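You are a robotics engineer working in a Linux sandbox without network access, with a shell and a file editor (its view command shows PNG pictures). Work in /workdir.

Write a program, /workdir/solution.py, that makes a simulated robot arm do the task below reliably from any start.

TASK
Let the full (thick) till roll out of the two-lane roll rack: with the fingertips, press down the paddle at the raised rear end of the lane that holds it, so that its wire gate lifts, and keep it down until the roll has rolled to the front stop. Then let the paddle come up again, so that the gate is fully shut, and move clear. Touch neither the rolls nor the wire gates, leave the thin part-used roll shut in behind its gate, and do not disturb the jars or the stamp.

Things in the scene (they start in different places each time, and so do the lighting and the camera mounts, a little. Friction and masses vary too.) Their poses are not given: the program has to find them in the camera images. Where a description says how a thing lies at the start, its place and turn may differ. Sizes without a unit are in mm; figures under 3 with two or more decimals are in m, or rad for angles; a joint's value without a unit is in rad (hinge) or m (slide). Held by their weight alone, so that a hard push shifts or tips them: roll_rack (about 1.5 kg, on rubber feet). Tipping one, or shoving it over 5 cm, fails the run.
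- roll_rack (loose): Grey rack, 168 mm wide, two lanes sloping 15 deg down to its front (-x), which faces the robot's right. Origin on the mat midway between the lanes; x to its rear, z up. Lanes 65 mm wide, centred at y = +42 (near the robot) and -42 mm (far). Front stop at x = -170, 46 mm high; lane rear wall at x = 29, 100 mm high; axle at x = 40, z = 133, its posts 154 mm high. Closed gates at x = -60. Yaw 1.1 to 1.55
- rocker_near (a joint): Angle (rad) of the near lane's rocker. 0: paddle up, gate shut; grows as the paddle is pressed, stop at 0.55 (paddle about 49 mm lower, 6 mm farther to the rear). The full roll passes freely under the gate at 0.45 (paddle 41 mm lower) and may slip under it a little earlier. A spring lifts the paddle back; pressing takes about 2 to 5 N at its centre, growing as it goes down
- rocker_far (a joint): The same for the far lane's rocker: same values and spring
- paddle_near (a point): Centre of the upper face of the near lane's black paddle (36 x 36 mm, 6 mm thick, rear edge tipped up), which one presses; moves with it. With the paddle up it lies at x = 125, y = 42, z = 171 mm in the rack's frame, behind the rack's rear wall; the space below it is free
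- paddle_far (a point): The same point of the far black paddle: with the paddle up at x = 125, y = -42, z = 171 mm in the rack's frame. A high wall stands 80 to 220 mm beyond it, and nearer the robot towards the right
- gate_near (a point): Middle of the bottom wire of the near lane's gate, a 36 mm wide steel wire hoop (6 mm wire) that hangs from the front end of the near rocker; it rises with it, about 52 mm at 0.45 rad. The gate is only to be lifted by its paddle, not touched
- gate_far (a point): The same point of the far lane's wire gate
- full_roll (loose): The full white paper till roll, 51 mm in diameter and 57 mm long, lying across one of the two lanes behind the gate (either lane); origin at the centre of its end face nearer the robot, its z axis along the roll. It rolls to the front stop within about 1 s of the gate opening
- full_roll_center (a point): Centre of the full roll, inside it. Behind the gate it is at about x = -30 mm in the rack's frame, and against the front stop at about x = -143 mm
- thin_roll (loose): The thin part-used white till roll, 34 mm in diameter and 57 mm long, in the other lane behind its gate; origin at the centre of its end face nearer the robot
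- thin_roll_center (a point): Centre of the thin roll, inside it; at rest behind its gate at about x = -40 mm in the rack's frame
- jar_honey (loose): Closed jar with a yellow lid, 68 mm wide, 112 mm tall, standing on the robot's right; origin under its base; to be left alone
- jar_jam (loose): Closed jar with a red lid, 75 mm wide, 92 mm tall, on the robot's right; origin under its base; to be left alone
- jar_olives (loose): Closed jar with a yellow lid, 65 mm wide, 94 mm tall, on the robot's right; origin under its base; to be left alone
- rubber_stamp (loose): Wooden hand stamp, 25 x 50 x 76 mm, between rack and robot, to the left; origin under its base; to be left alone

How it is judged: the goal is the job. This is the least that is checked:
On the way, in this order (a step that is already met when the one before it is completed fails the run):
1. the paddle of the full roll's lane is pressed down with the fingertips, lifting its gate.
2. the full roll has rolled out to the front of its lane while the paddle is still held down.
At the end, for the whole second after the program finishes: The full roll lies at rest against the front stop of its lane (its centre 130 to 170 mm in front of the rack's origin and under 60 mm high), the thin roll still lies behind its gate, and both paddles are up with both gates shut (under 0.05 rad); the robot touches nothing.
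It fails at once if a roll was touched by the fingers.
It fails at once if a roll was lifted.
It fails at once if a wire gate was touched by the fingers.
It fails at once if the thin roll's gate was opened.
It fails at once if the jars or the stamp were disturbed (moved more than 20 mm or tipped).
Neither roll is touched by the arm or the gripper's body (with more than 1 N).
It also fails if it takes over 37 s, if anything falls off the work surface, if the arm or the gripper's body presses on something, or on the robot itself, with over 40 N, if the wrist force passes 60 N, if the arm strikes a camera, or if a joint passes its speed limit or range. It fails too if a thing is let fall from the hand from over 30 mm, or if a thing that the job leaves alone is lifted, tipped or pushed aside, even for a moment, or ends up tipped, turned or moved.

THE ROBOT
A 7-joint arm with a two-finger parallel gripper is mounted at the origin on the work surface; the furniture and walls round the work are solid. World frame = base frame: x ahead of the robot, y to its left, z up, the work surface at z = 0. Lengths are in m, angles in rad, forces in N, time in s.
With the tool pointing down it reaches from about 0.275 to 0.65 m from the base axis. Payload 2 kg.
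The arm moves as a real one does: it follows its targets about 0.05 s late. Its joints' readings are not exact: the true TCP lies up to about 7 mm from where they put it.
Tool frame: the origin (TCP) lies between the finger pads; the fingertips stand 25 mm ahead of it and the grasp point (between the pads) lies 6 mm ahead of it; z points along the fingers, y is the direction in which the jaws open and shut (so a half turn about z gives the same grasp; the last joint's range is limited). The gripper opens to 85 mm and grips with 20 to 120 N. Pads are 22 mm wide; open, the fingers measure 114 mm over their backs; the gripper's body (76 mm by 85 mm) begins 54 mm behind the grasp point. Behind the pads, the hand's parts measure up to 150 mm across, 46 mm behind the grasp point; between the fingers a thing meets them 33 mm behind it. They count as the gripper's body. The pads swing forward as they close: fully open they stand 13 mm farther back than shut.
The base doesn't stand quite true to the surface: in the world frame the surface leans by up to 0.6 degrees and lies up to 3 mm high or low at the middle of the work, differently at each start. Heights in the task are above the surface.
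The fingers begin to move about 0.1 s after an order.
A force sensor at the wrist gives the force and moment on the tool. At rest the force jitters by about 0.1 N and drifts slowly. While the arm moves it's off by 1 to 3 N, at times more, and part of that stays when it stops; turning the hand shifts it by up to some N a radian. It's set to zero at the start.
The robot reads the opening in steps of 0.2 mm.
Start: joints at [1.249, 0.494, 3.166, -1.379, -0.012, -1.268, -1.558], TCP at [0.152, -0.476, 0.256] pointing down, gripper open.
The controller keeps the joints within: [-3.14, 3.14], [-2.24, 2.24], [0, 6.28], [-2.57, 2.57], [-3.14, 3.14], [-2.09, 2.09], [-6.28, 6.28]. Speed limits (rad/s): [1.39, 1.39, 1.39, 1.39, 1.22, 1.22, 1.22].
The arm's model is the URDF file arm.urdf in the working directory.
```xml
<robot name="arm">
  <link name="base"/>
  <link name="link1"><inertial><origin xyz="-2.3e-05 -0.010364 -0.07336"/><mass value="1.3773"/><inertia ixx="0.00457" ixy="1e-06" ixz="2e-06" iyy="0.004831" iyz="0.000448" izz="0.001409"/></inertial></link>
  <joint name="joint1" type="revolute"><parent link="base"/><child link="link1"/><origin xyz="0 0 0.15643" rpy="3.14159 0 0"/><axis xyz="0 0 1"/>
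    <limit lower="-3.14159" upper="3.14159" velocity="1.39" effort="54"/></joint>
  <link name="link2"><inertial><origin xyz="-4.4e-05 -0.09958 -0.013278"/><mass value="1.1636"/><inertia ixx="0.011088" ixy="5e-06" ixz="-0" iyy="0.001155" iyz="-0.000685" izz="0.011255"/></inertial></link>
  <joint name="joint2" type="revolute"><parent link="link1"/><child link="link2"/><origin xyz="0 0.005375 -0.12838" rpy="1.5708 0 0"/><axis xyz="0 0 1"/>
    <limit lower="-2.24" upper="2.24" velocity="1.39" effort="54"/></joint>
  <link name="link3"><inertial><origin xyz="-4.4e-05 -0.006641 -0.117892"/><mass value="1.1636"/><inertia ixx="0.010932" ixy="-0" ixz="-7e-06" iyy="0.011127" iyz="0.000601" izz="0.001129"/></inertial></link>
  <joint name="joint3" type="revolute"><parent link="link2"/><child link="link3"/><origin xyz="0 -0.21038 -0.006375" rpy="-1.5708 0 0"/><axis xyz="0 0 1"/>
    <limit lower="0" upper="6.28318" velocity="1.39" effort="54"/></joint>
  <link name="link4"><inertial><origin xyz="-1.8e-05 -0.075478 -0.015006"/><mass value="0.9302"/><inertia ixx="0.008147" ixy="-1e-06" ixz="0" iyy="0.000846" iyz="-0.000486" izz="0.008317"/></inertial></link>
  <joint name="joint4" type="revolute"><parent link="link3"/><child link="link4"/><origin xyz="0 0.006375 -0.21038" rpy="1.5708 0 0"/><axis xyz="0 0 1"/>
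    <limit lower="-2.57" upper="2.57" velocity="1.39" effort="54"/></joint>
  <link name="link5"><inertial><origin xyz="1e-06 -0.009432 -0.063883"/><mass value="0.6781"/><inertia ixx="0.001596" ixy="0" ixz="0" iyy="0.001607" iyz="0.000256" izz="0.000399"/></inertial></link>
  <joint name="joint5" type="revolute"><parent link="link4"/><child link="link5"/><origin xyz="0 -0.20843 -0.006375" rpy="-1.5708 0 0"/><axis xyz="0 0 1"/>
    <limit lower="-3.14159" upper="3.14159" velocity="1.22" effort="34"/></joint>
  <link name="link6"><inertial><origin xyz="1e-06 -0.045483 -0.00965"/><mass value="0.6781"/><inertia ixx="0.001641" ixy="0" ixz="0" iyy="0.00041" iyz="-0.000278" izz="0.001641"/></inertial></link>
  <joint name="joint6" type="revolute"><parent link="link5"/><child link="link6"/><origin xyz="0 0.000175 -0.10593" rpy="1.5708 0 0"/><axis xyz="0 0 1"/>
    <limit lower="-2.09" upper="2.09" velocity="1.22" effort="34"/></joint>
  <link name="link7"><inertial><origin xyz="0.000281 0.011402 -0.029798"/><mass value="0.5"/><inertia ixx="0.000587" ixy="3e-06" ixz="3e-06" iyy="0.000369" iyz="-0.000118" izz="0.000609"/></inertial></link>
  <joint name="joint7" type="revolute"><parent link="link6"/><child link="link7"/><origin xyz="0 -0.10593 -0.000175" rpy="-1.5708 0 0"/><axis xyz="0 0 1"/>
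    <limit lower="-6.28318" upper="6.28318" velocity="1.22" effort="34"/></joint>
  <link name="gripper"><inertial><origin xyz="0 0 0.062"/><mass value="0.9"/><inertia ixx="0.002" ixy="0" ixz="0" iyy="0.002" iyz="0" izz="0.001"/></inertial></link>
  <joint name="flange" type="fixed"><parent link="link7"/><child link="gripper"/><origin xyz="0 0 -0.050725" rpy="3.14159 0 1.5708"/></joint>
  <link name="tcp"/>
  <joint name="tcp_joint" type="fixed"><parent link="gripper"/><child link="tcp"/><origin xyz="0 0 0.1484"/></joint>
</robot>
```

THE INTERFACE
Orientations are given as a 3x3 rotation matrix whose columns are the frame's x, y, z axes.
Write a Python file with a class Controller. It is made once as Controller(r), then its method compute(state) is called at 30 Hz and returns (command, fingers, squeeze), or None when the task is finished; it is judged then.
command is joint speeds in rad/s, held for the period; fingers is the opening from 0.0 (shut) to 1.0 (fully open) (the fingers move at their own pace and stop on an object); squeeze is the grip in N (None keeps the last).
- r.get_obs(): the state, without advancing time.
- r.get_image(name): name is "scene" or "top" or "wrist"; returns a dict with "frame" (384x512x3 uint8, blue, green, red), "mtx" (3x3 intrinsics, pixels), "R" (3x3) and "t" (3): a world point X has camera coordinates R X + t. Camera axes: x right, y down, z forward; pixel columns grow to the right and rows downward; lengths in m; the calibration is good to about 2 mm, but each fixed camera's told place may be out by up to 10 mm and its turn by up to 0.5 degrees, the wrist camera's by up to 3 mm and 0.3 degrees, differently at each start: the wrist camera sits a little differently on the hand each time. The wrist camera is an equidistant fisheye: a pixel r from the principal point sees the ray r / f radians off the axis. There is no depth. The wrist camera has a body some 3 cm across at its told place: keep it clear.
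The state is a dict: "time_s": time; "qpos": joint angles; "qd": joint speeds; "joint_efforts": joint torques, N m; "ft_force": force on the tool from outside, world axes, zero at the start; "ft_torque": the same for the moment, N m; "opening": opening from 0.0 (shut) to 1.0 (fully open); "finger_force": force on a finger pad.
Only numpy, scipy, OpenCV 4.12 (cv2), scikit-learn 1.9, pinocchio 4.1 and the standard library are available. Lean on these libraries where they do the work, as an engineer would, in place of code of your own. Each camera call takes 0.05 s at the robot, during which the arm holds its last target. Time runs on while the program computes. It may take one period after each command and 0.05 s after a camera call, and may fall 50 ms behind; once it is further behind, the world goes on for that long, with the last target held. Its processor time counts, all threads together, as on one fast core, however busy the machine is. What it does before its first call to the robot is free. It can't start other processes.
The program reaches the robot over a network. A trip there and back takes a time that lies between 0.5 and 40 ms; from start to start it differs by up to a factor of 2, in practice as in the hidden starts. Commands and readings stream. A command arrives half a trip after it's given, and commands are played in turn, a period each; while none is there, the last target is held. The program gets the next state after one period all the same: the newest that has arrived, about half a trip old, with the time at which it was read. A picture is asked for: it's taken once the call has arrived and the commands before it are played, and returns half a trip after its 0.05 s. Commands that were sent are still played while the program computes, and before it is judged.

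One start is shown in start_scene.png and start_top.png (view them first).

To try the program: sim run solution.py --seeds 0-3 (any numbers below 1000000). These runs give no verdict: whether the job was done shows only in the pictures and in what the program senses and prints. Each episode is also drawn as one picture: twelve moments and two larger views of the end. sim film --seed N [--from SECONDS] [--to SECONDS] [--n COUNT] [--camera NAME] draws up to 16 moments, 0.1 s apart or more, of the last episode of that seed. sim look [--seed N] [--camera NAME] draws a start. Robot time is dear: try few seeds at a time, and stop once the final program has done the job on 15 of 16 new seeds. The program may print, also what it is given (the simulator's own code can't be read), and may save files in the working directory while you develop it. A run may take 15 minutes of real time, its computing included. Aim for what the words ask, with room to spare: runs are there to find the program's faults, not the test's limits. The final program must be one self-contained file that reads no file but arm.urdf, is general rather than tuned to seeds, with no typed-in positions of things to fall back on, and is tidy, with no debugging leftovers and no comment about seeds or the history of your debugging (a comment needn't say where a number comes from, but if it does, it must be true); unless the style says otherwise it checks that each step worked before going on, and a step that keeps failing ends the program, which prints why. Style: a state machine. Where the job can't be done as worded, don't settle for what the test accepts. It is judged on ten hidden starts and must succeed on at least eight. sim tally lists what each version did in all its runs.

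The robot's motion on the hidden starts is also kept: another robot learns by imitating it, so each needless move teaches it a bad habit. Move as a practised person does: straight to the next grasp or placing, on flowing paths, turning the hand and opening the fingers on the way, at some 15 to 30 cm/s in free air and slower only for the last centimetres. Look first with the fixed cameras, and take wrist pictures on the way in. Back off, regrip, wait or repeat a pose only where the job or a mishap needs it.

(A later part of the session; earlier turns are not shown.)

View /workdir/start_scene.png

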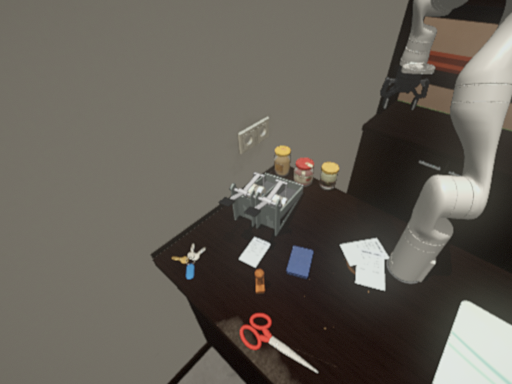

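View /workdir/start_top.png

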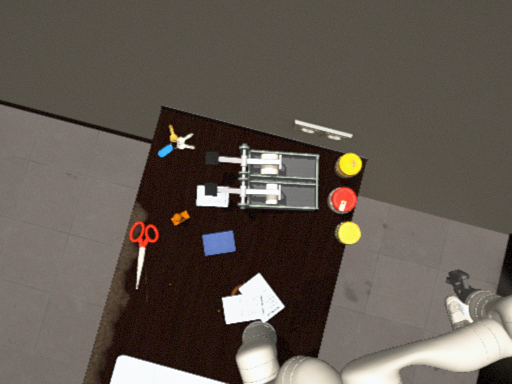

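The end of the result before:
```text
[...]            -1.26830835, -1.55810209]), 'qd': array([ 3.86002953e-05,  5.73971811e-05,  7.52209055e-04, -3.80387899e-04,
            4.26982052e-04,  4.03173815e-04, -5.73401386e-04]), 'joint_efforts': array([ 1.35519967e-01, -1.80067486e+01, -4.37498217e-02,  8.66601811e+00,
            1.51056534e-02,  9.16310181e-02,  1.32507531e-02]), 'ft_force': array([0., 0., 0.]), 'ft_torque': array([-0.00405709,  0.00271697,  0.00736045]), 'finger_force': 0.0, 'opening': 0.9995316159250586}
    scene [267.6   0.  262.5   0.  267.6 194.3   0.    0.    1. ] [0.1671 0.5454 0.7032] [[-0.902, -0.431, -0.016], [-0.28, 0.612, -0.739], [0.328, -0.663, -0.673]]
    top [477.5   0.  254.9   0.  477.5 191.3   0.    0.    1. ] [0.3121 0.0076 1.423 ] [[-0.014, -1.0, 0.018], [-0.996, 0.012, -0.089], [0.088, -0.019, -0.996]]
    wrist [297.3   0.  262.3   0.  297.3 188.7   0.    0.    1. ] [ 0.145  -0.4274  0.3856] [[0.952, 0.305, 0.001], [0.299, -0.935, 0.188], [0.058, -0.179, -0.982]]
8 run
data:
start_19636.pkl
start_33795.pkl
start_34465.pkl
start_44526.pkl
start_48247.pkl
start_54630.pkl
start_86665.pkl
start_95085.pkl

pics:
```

```bash
cd /workdir; i=0; for k in 95085 48247 19636 86665 44526 33795 54630 34465; do mv data/start_$k.pkl data/s$i.pkl; i=$((i+1)); done
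cat > dev/mont.py <<'E'
import pickle,cv2,numpy as np
for cam,(x0,y0,w,h) in dict(top=(170,105,210,140),scene=(190,125,180,120)).items():
    ims=[cv2.resize(pickle.load(open(f'data/s{i}.pkl','rb'))[cam]['frame'][y0:y0+h,x0:x0+w],(630,420),interpolation=cv2.INTER_CUBIC) for i in range(8)]
    ims.append(ims[0]*0)
    cv2.imwrite(f'data/m_{cam}.png',np.vstack([np.hstack(ims[i:i+3]) for i in (0,3,6)]))
E
python3 dev/mont.py; ls data
```

View /workdir/data/m_top.png

View /workdir/data/m_scene.png

```text
m_scene.png
m_top.png
s0.pkl
s1.pkl
s2.pkl
s3.pkl
s4.pkl
s5.pkl
s6.pkl
s7.pkl
```

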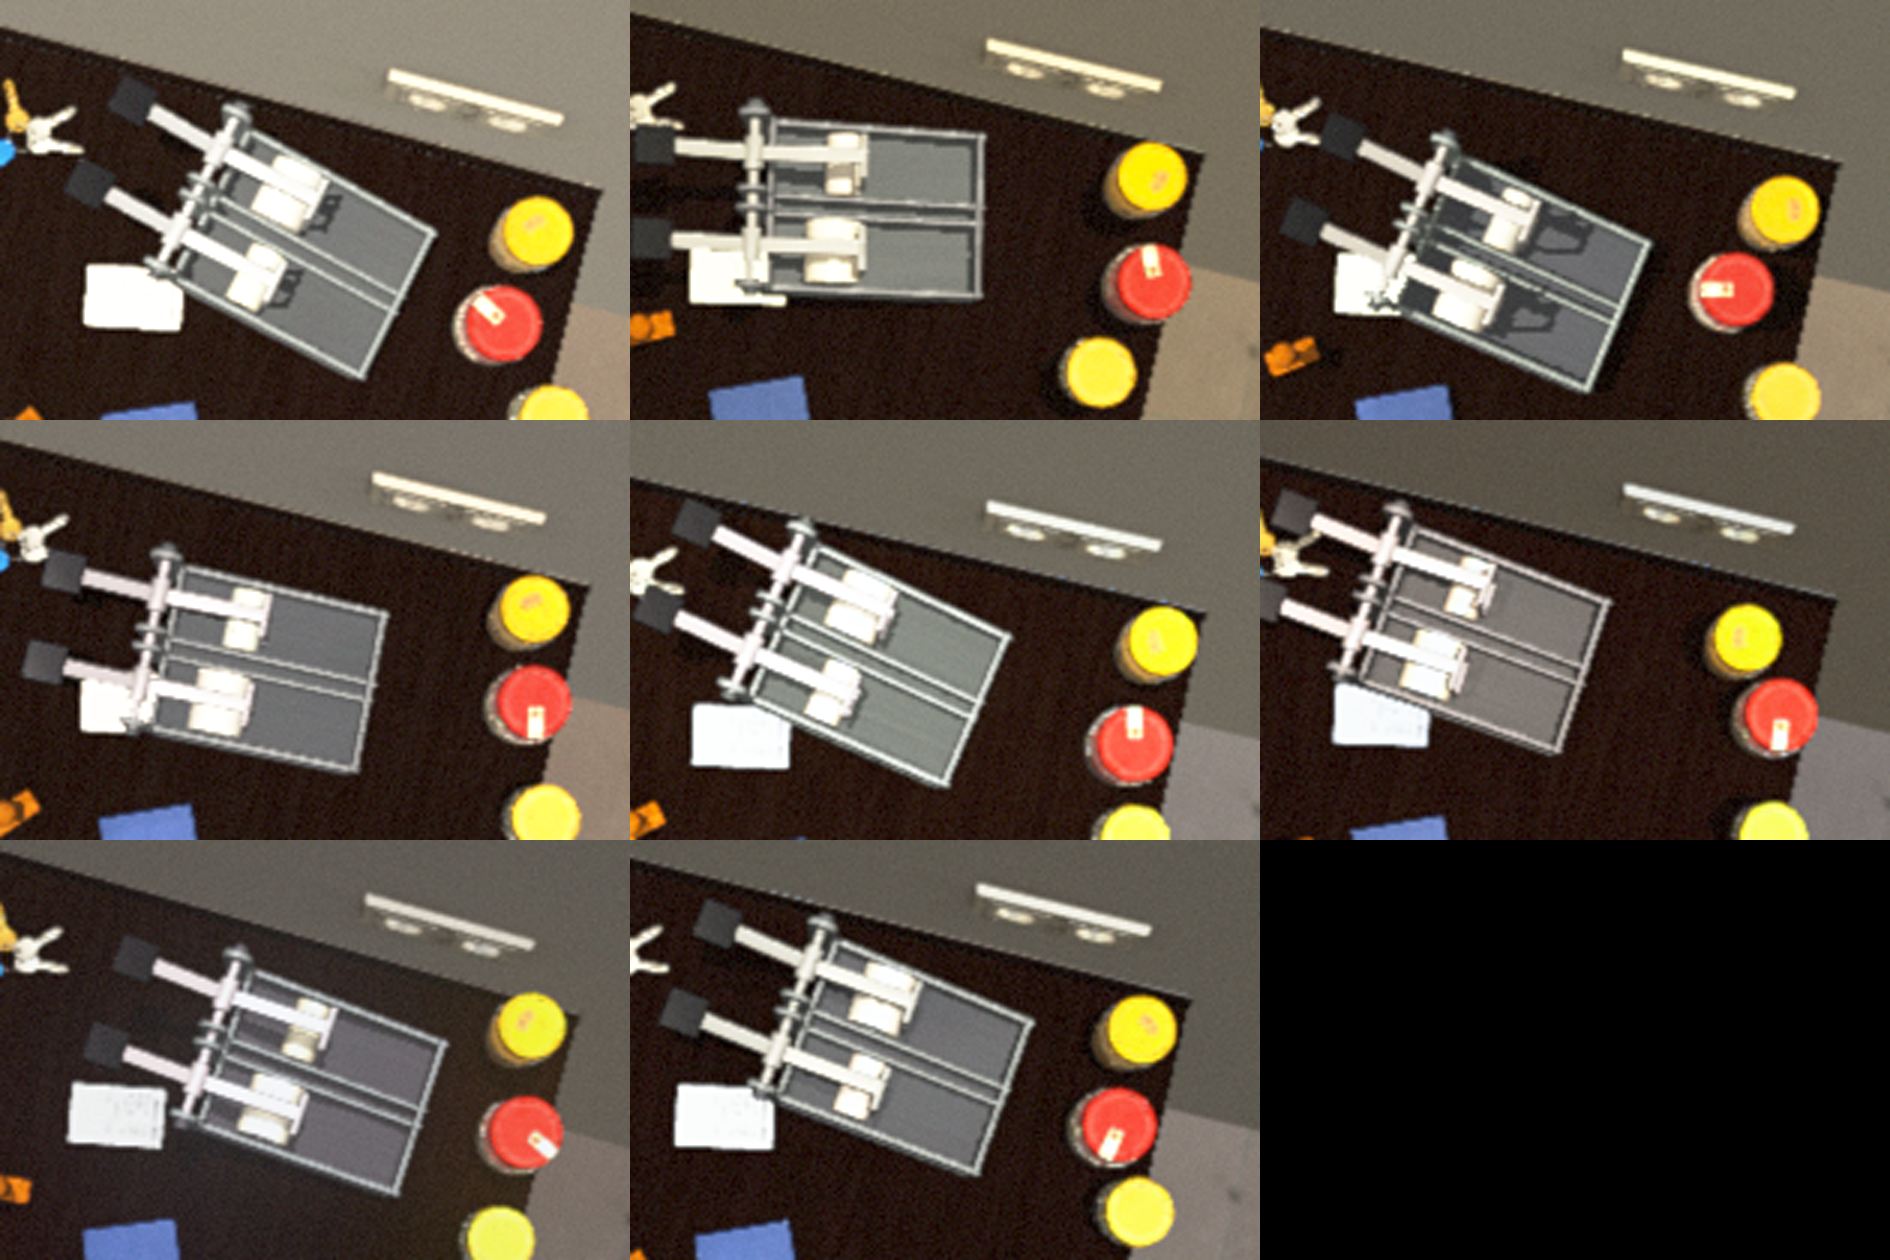

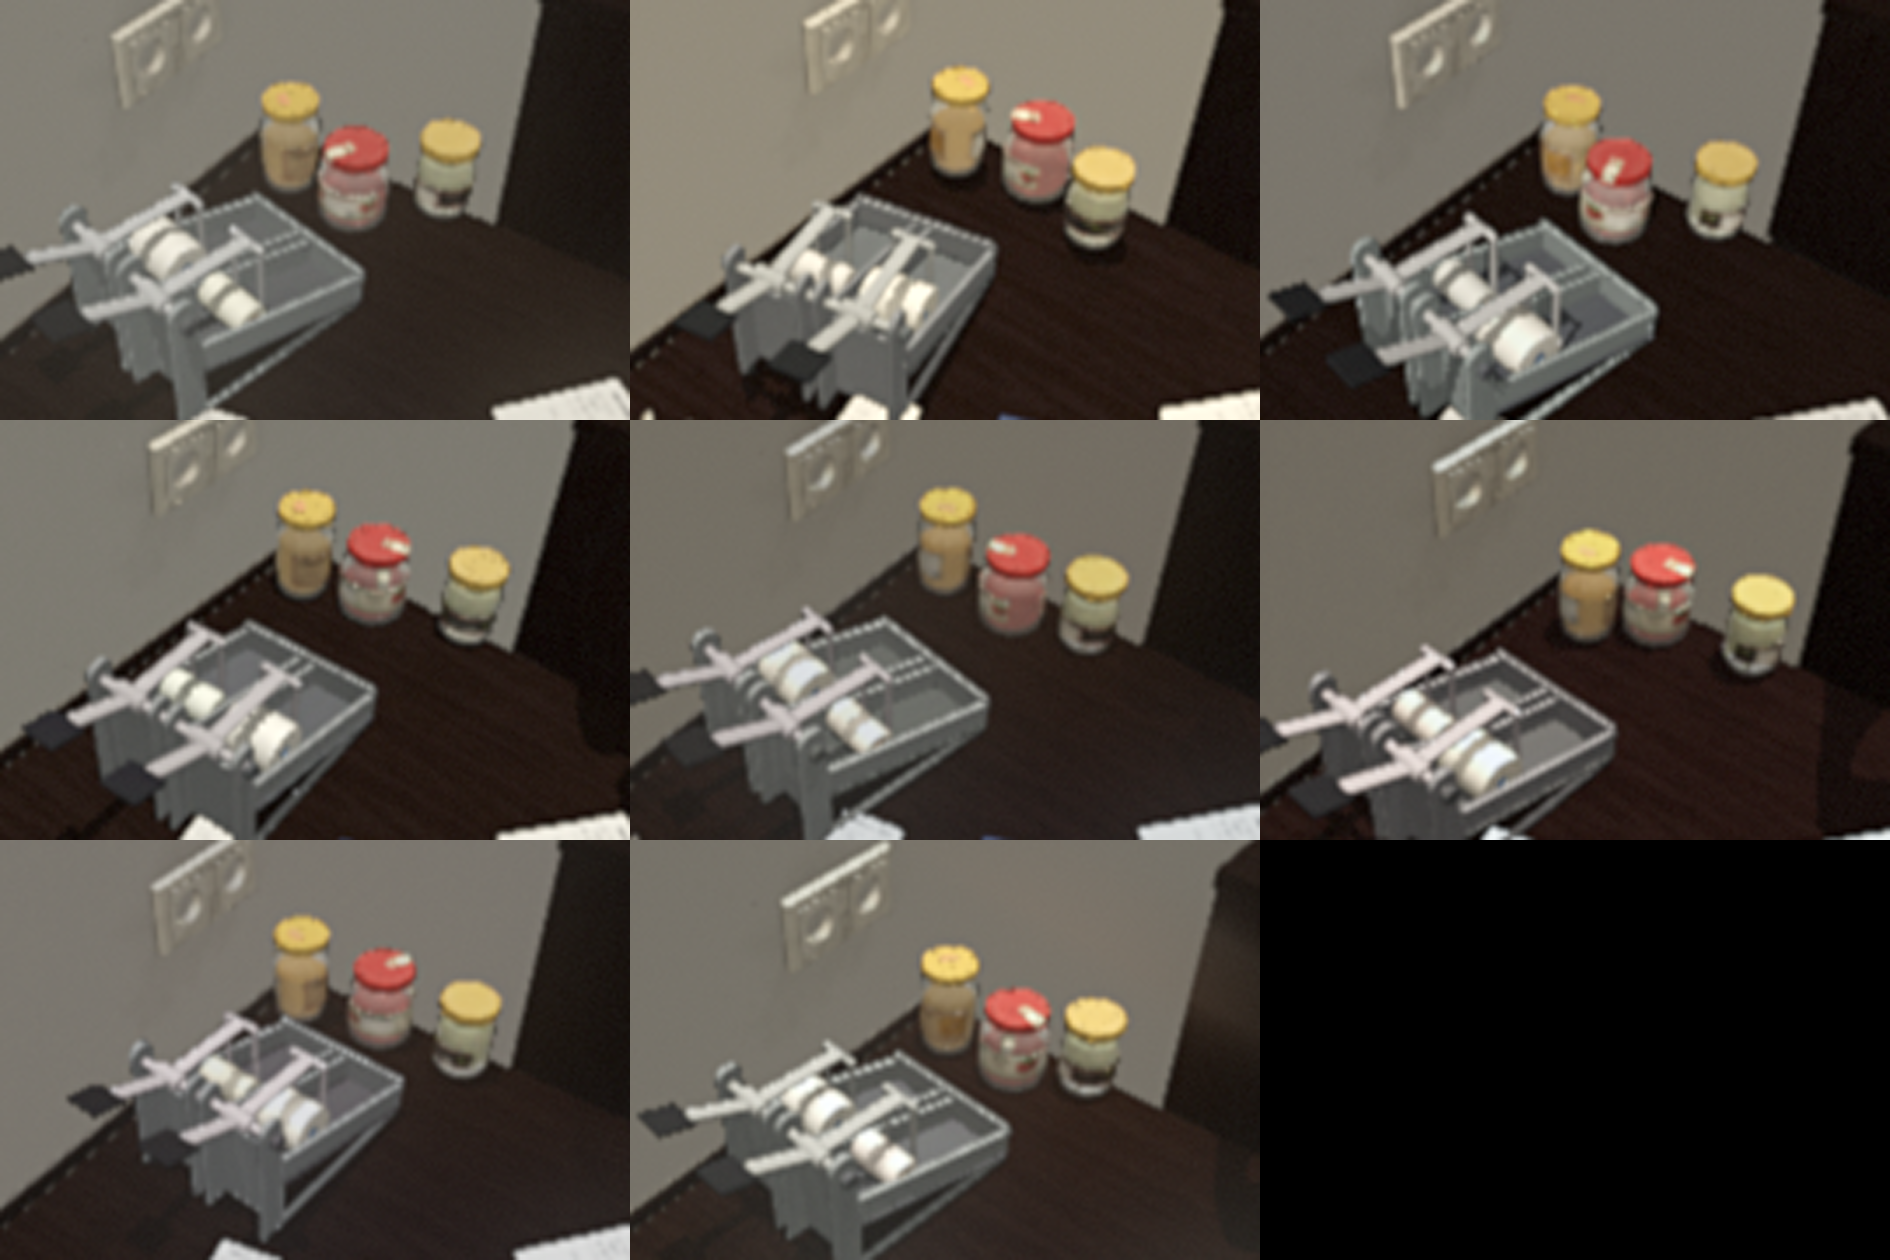

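```bash
cd /workdir; cat > dev/c0.py <<'E'
import numpy as np, cv2, pickle, time, pinocchio as pin
def rz(a): return np.array([[np.cos(a),-np.sin(a),0],[np.sin(a),np.cos(a),0],[0,0,1]])
def proj(im,X,fish=False):
    c=X@im['R'].T+im['t']; K=im['mtx']
    if fish:
        r=np.hypot(c[...,0],c[...,1]); u=c[...,:2]*(np.arctan2(r,c[...,2])/np.maximum(r,1e-9))[...,None]
    else: u=c[...,:2]/c[...,2:]
    return u*[K[0,0],K[1,1]]+K[:2,2]
def back(im,uv,z):
    d=im['R'].T@np.linalg.solve(im['mtx'],[*uv,1]); o=-im['R'].T@im['t']
    return o+d*(z-o[2])/d[2]
def q(x0,z0,x1,z1,y,w): return np.array([[x0,y-w/2,z0],[x1,y-w/2,z1],[x1,y+w/2,z1],[x0,y+w/2,z0]])/1e3
F=[(q(-174,46,33,100,0,158),.7)]
for y in(42,-42):
    F+=[(q(-168,46,27,100,y,65),.4),(q(-57,70,-14,70,y,57),1)]
F+=[(q(35,133,45,133,0,168),.8)]
for y in(42,-42):
    F+=[(q(-62,155,40,137,y,16),1),(q(40,137,108,163,y,16),1),(q(108,165,142,177,y,36),.2)]
def coarse(im):
    g=im['frame'].min(2).astype(np.float32)
    p=back(im,im['mtx'][:2,2],0)
    for it in range(2):
        best=(-1,)
        for yaw in np.arange(1.0,1.66,.02):
            T=np.full((140*2,140*2),.08,np.float32); c=proj(im,p+[0,0,.1])
            for f,v in F:
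                cv2.fillConvexPoly(T,np.round(((proj(im,f@rz(yaw).T+p)-c+70)*2+.5)*16).astype(np.int32),v,8,4)
            T=cv2.resize(T,(140,140),interpolation=cv2.INTER_AREA)[25:-25]
            _,s,_,l=cv2.minMaxLoc(cv2.matchTemplate(g,T,cv2.TM_CCOEFF_NORMED))
            if s>best[0]: best=(s,yaw,back(im,(l[0]+70,l[1]+45),.1)-[0,0,.1])
        p=best[2]
    return best
if __name__=='__main__':
    for i in range(8):
        d=pickle.load(open(f'data/s{i}.pkl','rb')); print(i,coarse(d['top']))
    m=pin.buildModelFromUrdf('arm.urdf'); da=m.createData(); pin.framesForwardKinematics(m,da,d['st']['qpos']); T=da.oMf[m.getFrameId('tcp')]; print(T)
    w=d['wrist']; print(T.inverse()*pin.SE3(w['R'].T,-w['R'].T@w['t']))
    cv2.imwrite('data/w.png',w['frame'])
    print(back(d['top'],(165,107),0),back(d['top'],(365,157),0))
E
python3 dev/c0.py
```

View /workdir/data/w.png

```text
0 (0.6516648530960083, np.float64(1.1), array([4.95403894e-01, 3.57047504e-02, 8.32667268e-17]))
1 (0.7428015470504761, np.float64(1.5200000000000005), array([4.69800487e-01, 8.68363221e-02, 8.32667268e-17]))
2 (0.7641042470932007, np.float64(1.1400000000000001), array([4.59963245e-01, 6.67262276e-02, 8.32667268e-17]))
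3 (0.8021554946899414, np.float64(1.3600000000000003), array([4.59264695e-01, 6.20376968e-02, 8.32667268e-17]))
4 (0.683258056640625, np.float64(1.12), array([5.02933721e-01, 6.69314962e-02, 8.32667268e-17]))
5 (0.7040267586708069, np.float64(1.2200000000000002), array([5.11190675e-01, 9.82245221e-02, 8.32667268e-17]))
6 (0.666222095489502, np.float64(1.2600000000000002), array([ 4.75160996e-01, -9.80099157e-04,  8.32667268e-17]))
7 (0.6407759785652161, np.float64(1.2000000000000002), array([4.98408051e-01, 2.85921911e-02, 8.32667268e-17]))
  R =
     0.30487    -0.952394 -2.68509e-05
   -0.952394     -0.30487  8.73461e-05
 -9.1374e-05 -1.05655e-06           -1
  p =  0.152422 -0.476167  0.256288

  R =
 0.000113262     0.982127     0.188219
          -1  0.000287517 -0.000898511
-0.000936568    -0.188218     0.982127
  p =  -0.0487326 -0.00785215   -0.129343

[0.69840447 0.24924422 0.        ] [ 0.53853914 -0.35408056  0.        ]
```

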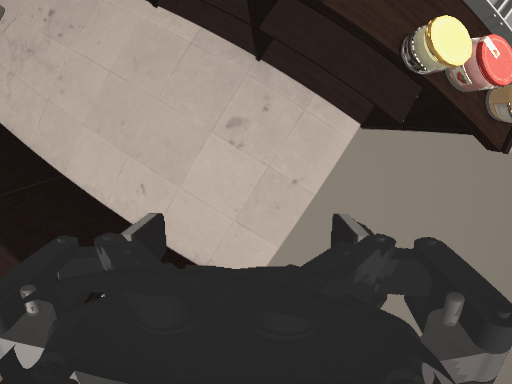

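```bash
cd /workdir; (sed '/^if __name__/,$d' dev/c0.py; cat <<'E'
class Controller:
    def __init__(s,r):
        s.r=r; s.m=pin.buildModelFromUrdf('arm.urdf'); s.d=s.m.createData(); s.f=s.m.getFrameId('tcp'); s.g=None; s.log=[]; s.ims=[]
    def fk(s,q):
        pin.framesForwardKinematics(s.m,s.d,q); return s.d.oMf[s.f].copy()
    def go(s,p,yaw,T):
        A=s.fk(s.q); y0=np.arctan2(A.rotation[1,0],A.rotation[0,0]); n=int(T*30)
        for i in range(1,n+1):
            u=i/n; u=u**3*(10-15*u+6*u*u)
            P=A.translation+(p-A.translation)*u; R=rz(y0+(yaw-y0)*u)@np.diag([1,-1,-1.]); q=s.q.copy()
            for _ in range(3):
                M=s.fk(q); J=pin.computeFrameJacobian(s.m,s.d,q,s.f,pin.LOCAL_WORLD_ALIGNED)
                q+=np.linalg.pinv(J)@np.r_[P-M.translation,pin.log3(R@M.rotation.T)]
            v=(q-s.q)*30; s.q=q; yield v
    def run(s):
        s.q=s.st['qpos'].copy(); top=s.r.get_image('top'); sc,yaw,p=coarse(top)
        for k,(loc,T) in enumerate([((-.05,.04,.29),3.5),((.06,.04,.27),1.2),((.125,.042,.24),1),((.125,-.042,.24),1),((.06,-.03,.27),1),((-.05,-.0,.27),1.2)]):
            yield from s.go(p+rz(yaw)@loc,1.31-np.pi/2,T)
            for _ in range(8): yield np.zeros(7)
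            s.ims.append((s.r.get_image('wrist'),s.st,s.q.copy()))
        pickle.dump(dict(ims=s.ims,log=s.log,pose=(p,yaw),top=s.r.get_image('top'),scene=s.r.get_image('scene')),open(f'data/survey_{yaw:.2f}.pkl','wb'))
    def compute(s,st):
        s.st=st
        if s.g is None: s.g=s.run()
        v=next(s.g,None)
        if v is None: return None
        s.log.append((st,s.q.copy())); return v,0.,20
E
) > dev/survey.py; sim run dev/survey.py --seeds 2-3; python3 -c "
import pickle,cv2,numpy as np
d=pickle.load(open('data/survey_1.36.pkl','rb'));e=pickle.load(open('data/survey_1.14.pkl','rb'))
I=[i[0]['frame'] for i in d['ims']+e['ims']]
cv2.imwrite('data/w.png',np.vstack([np.hstack(I[i:i+3]) for i in (0,3,6,9)]))
for i in d['ims']: print((i[1]['qpos']-i[2]).round(4),i[1]['ft_force'].round(2),i[1]['opening'])
"
```

View /workdir/data/w.png

```text
seed 2: ran (12.37 s, 0.1 s of it while the program computed)
  peaks (forces smoothed over 0.04 s; joint_speed as a share of its limit): {'wrist_N': 0.71, 'joint_speed': 0.38}
seed 3: ran (12.42 s, 0.08 s of it while the program computed)
  peaks (forces smoothed over 0.04 s; joint_speed as a share of its limit): {'wrist_N': 0.7, 'joint_speed': 0.39}
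seed 2 drawn, picture: /workdir/pics/film_10_2.png
seed 3 drawn, picture: /workdir/pics/film_10_3.png
2 run
[-0.0001  0.     -0.      0.     -0.      0.     -0.    ] [-0.56  0.09 -0.34] 0.0
[-0.0002  0.0001  0.      0.     -0.      0.     -0.    ] [-0.38  0.05 -0.26] 0.0
[-0.0001  0.0001  0.      0.     -0.      0.     -0.    ] [-0.39  0.23 -0.05] 0.0
[ 0.      0.0001 -0.      0.     -0.      0.      0.    ] [-0.44 -0.05 -0.37] 0.0
[ 0.0001 -0.0001 -0.     -0.     -0.      0.     -0.    ] [-0.62  0.1  -0.35] 0.0
[ 0.0002 -0.0001 -0.     -0.     -0.     -0.      0.    ] [-0.36 -0.08 -0.24] 0.0
```

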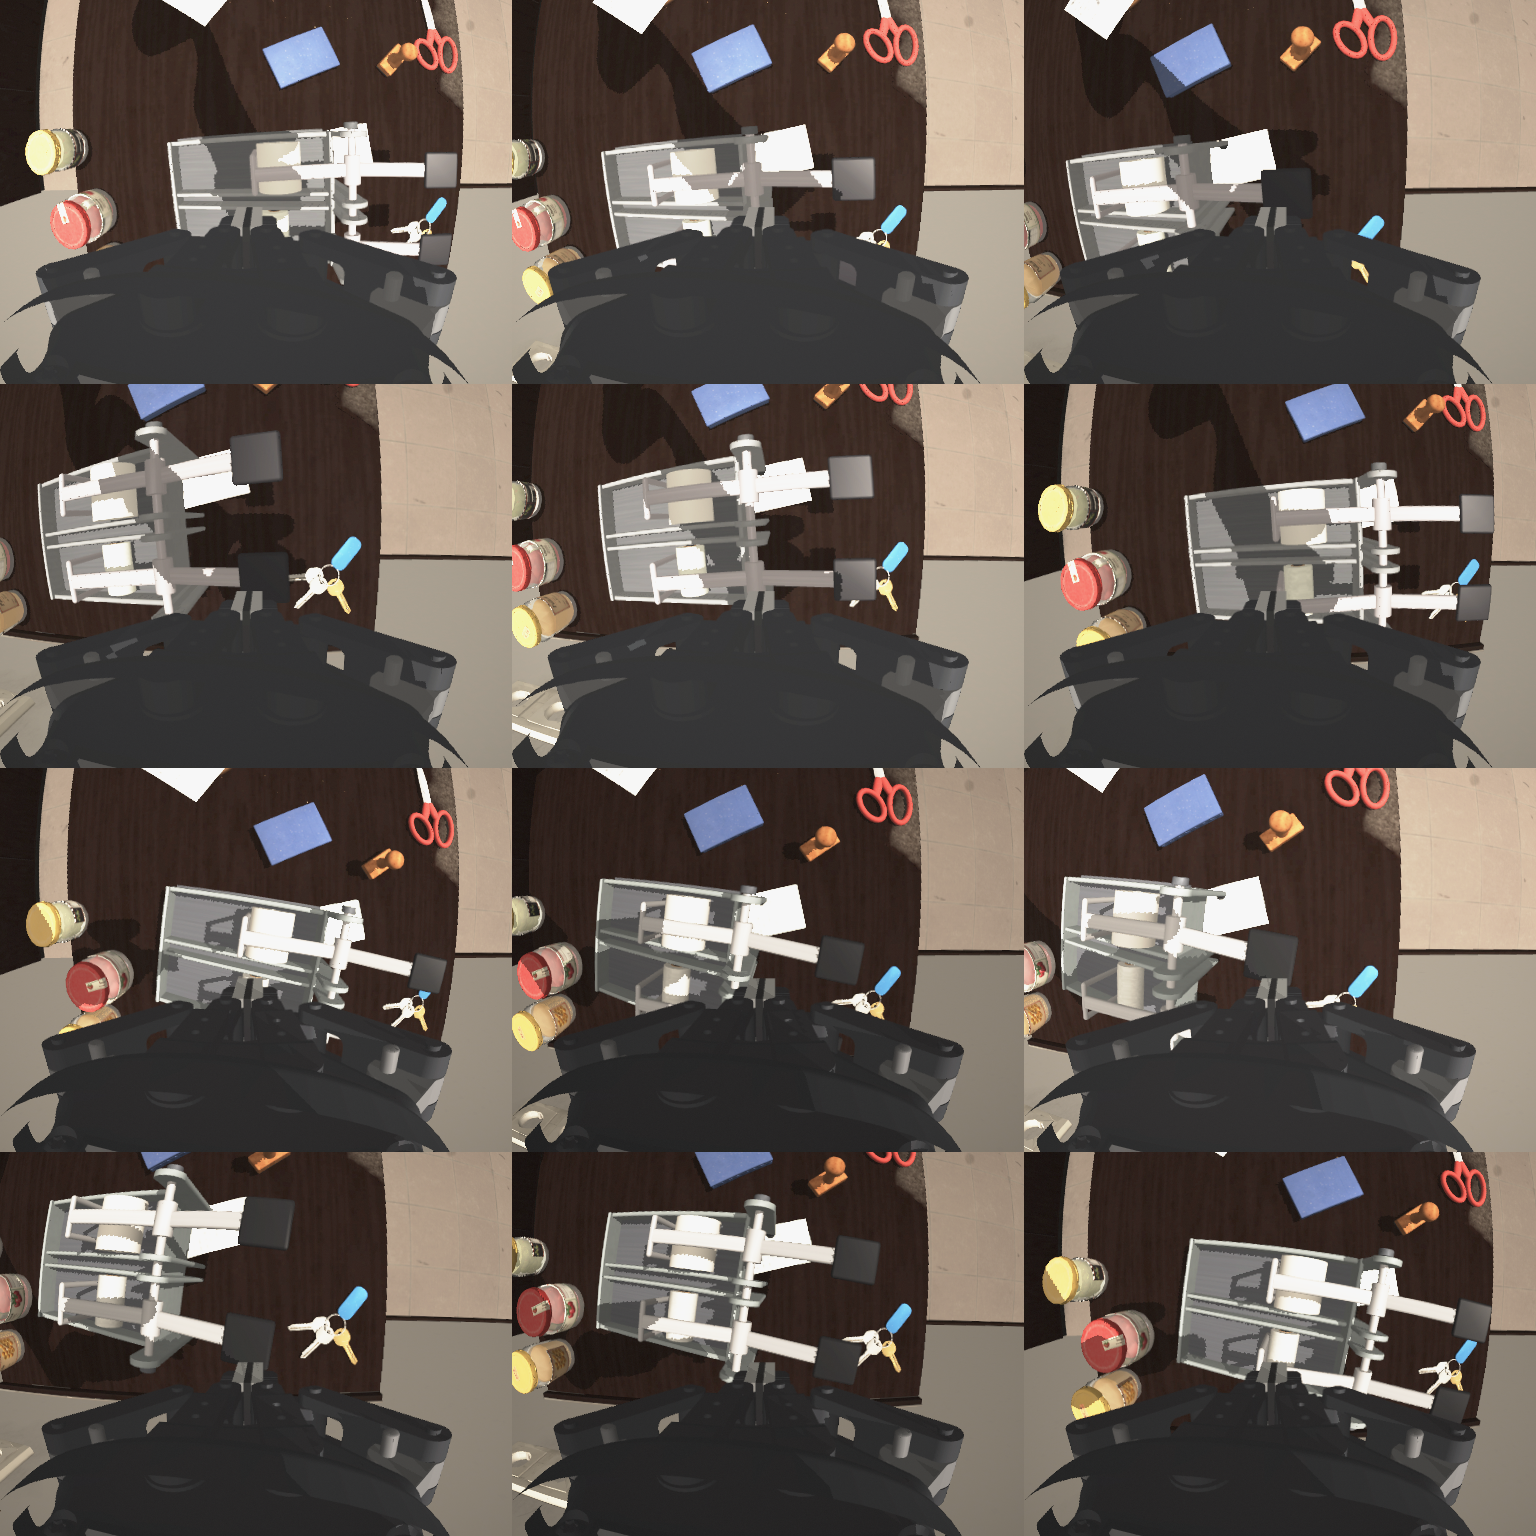

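```bash
cd /workdir; python3 -c "
import pickle,cv2,numpy as np
e=pickle.load(open('data/survey_1.14.pkl','rb'))
I=[i[0]['frame'] for i in e['ims']]
f=lambda a:cv2.resize((255*(a/255.)**.75).astype(np.uint8),None,fx=4,fy=4,interpolation=cv2.INTER_CUBIC)
cv2.imwrite('data/a.png',f(I[3][:250,0:350]));cv2.imwrite('data/b.png',f(I[5][50:300,140:490]))
"
```

View /workdir/data/a.png

View /workdir/data/b.png

View /workdir/pics/film_10_2.png

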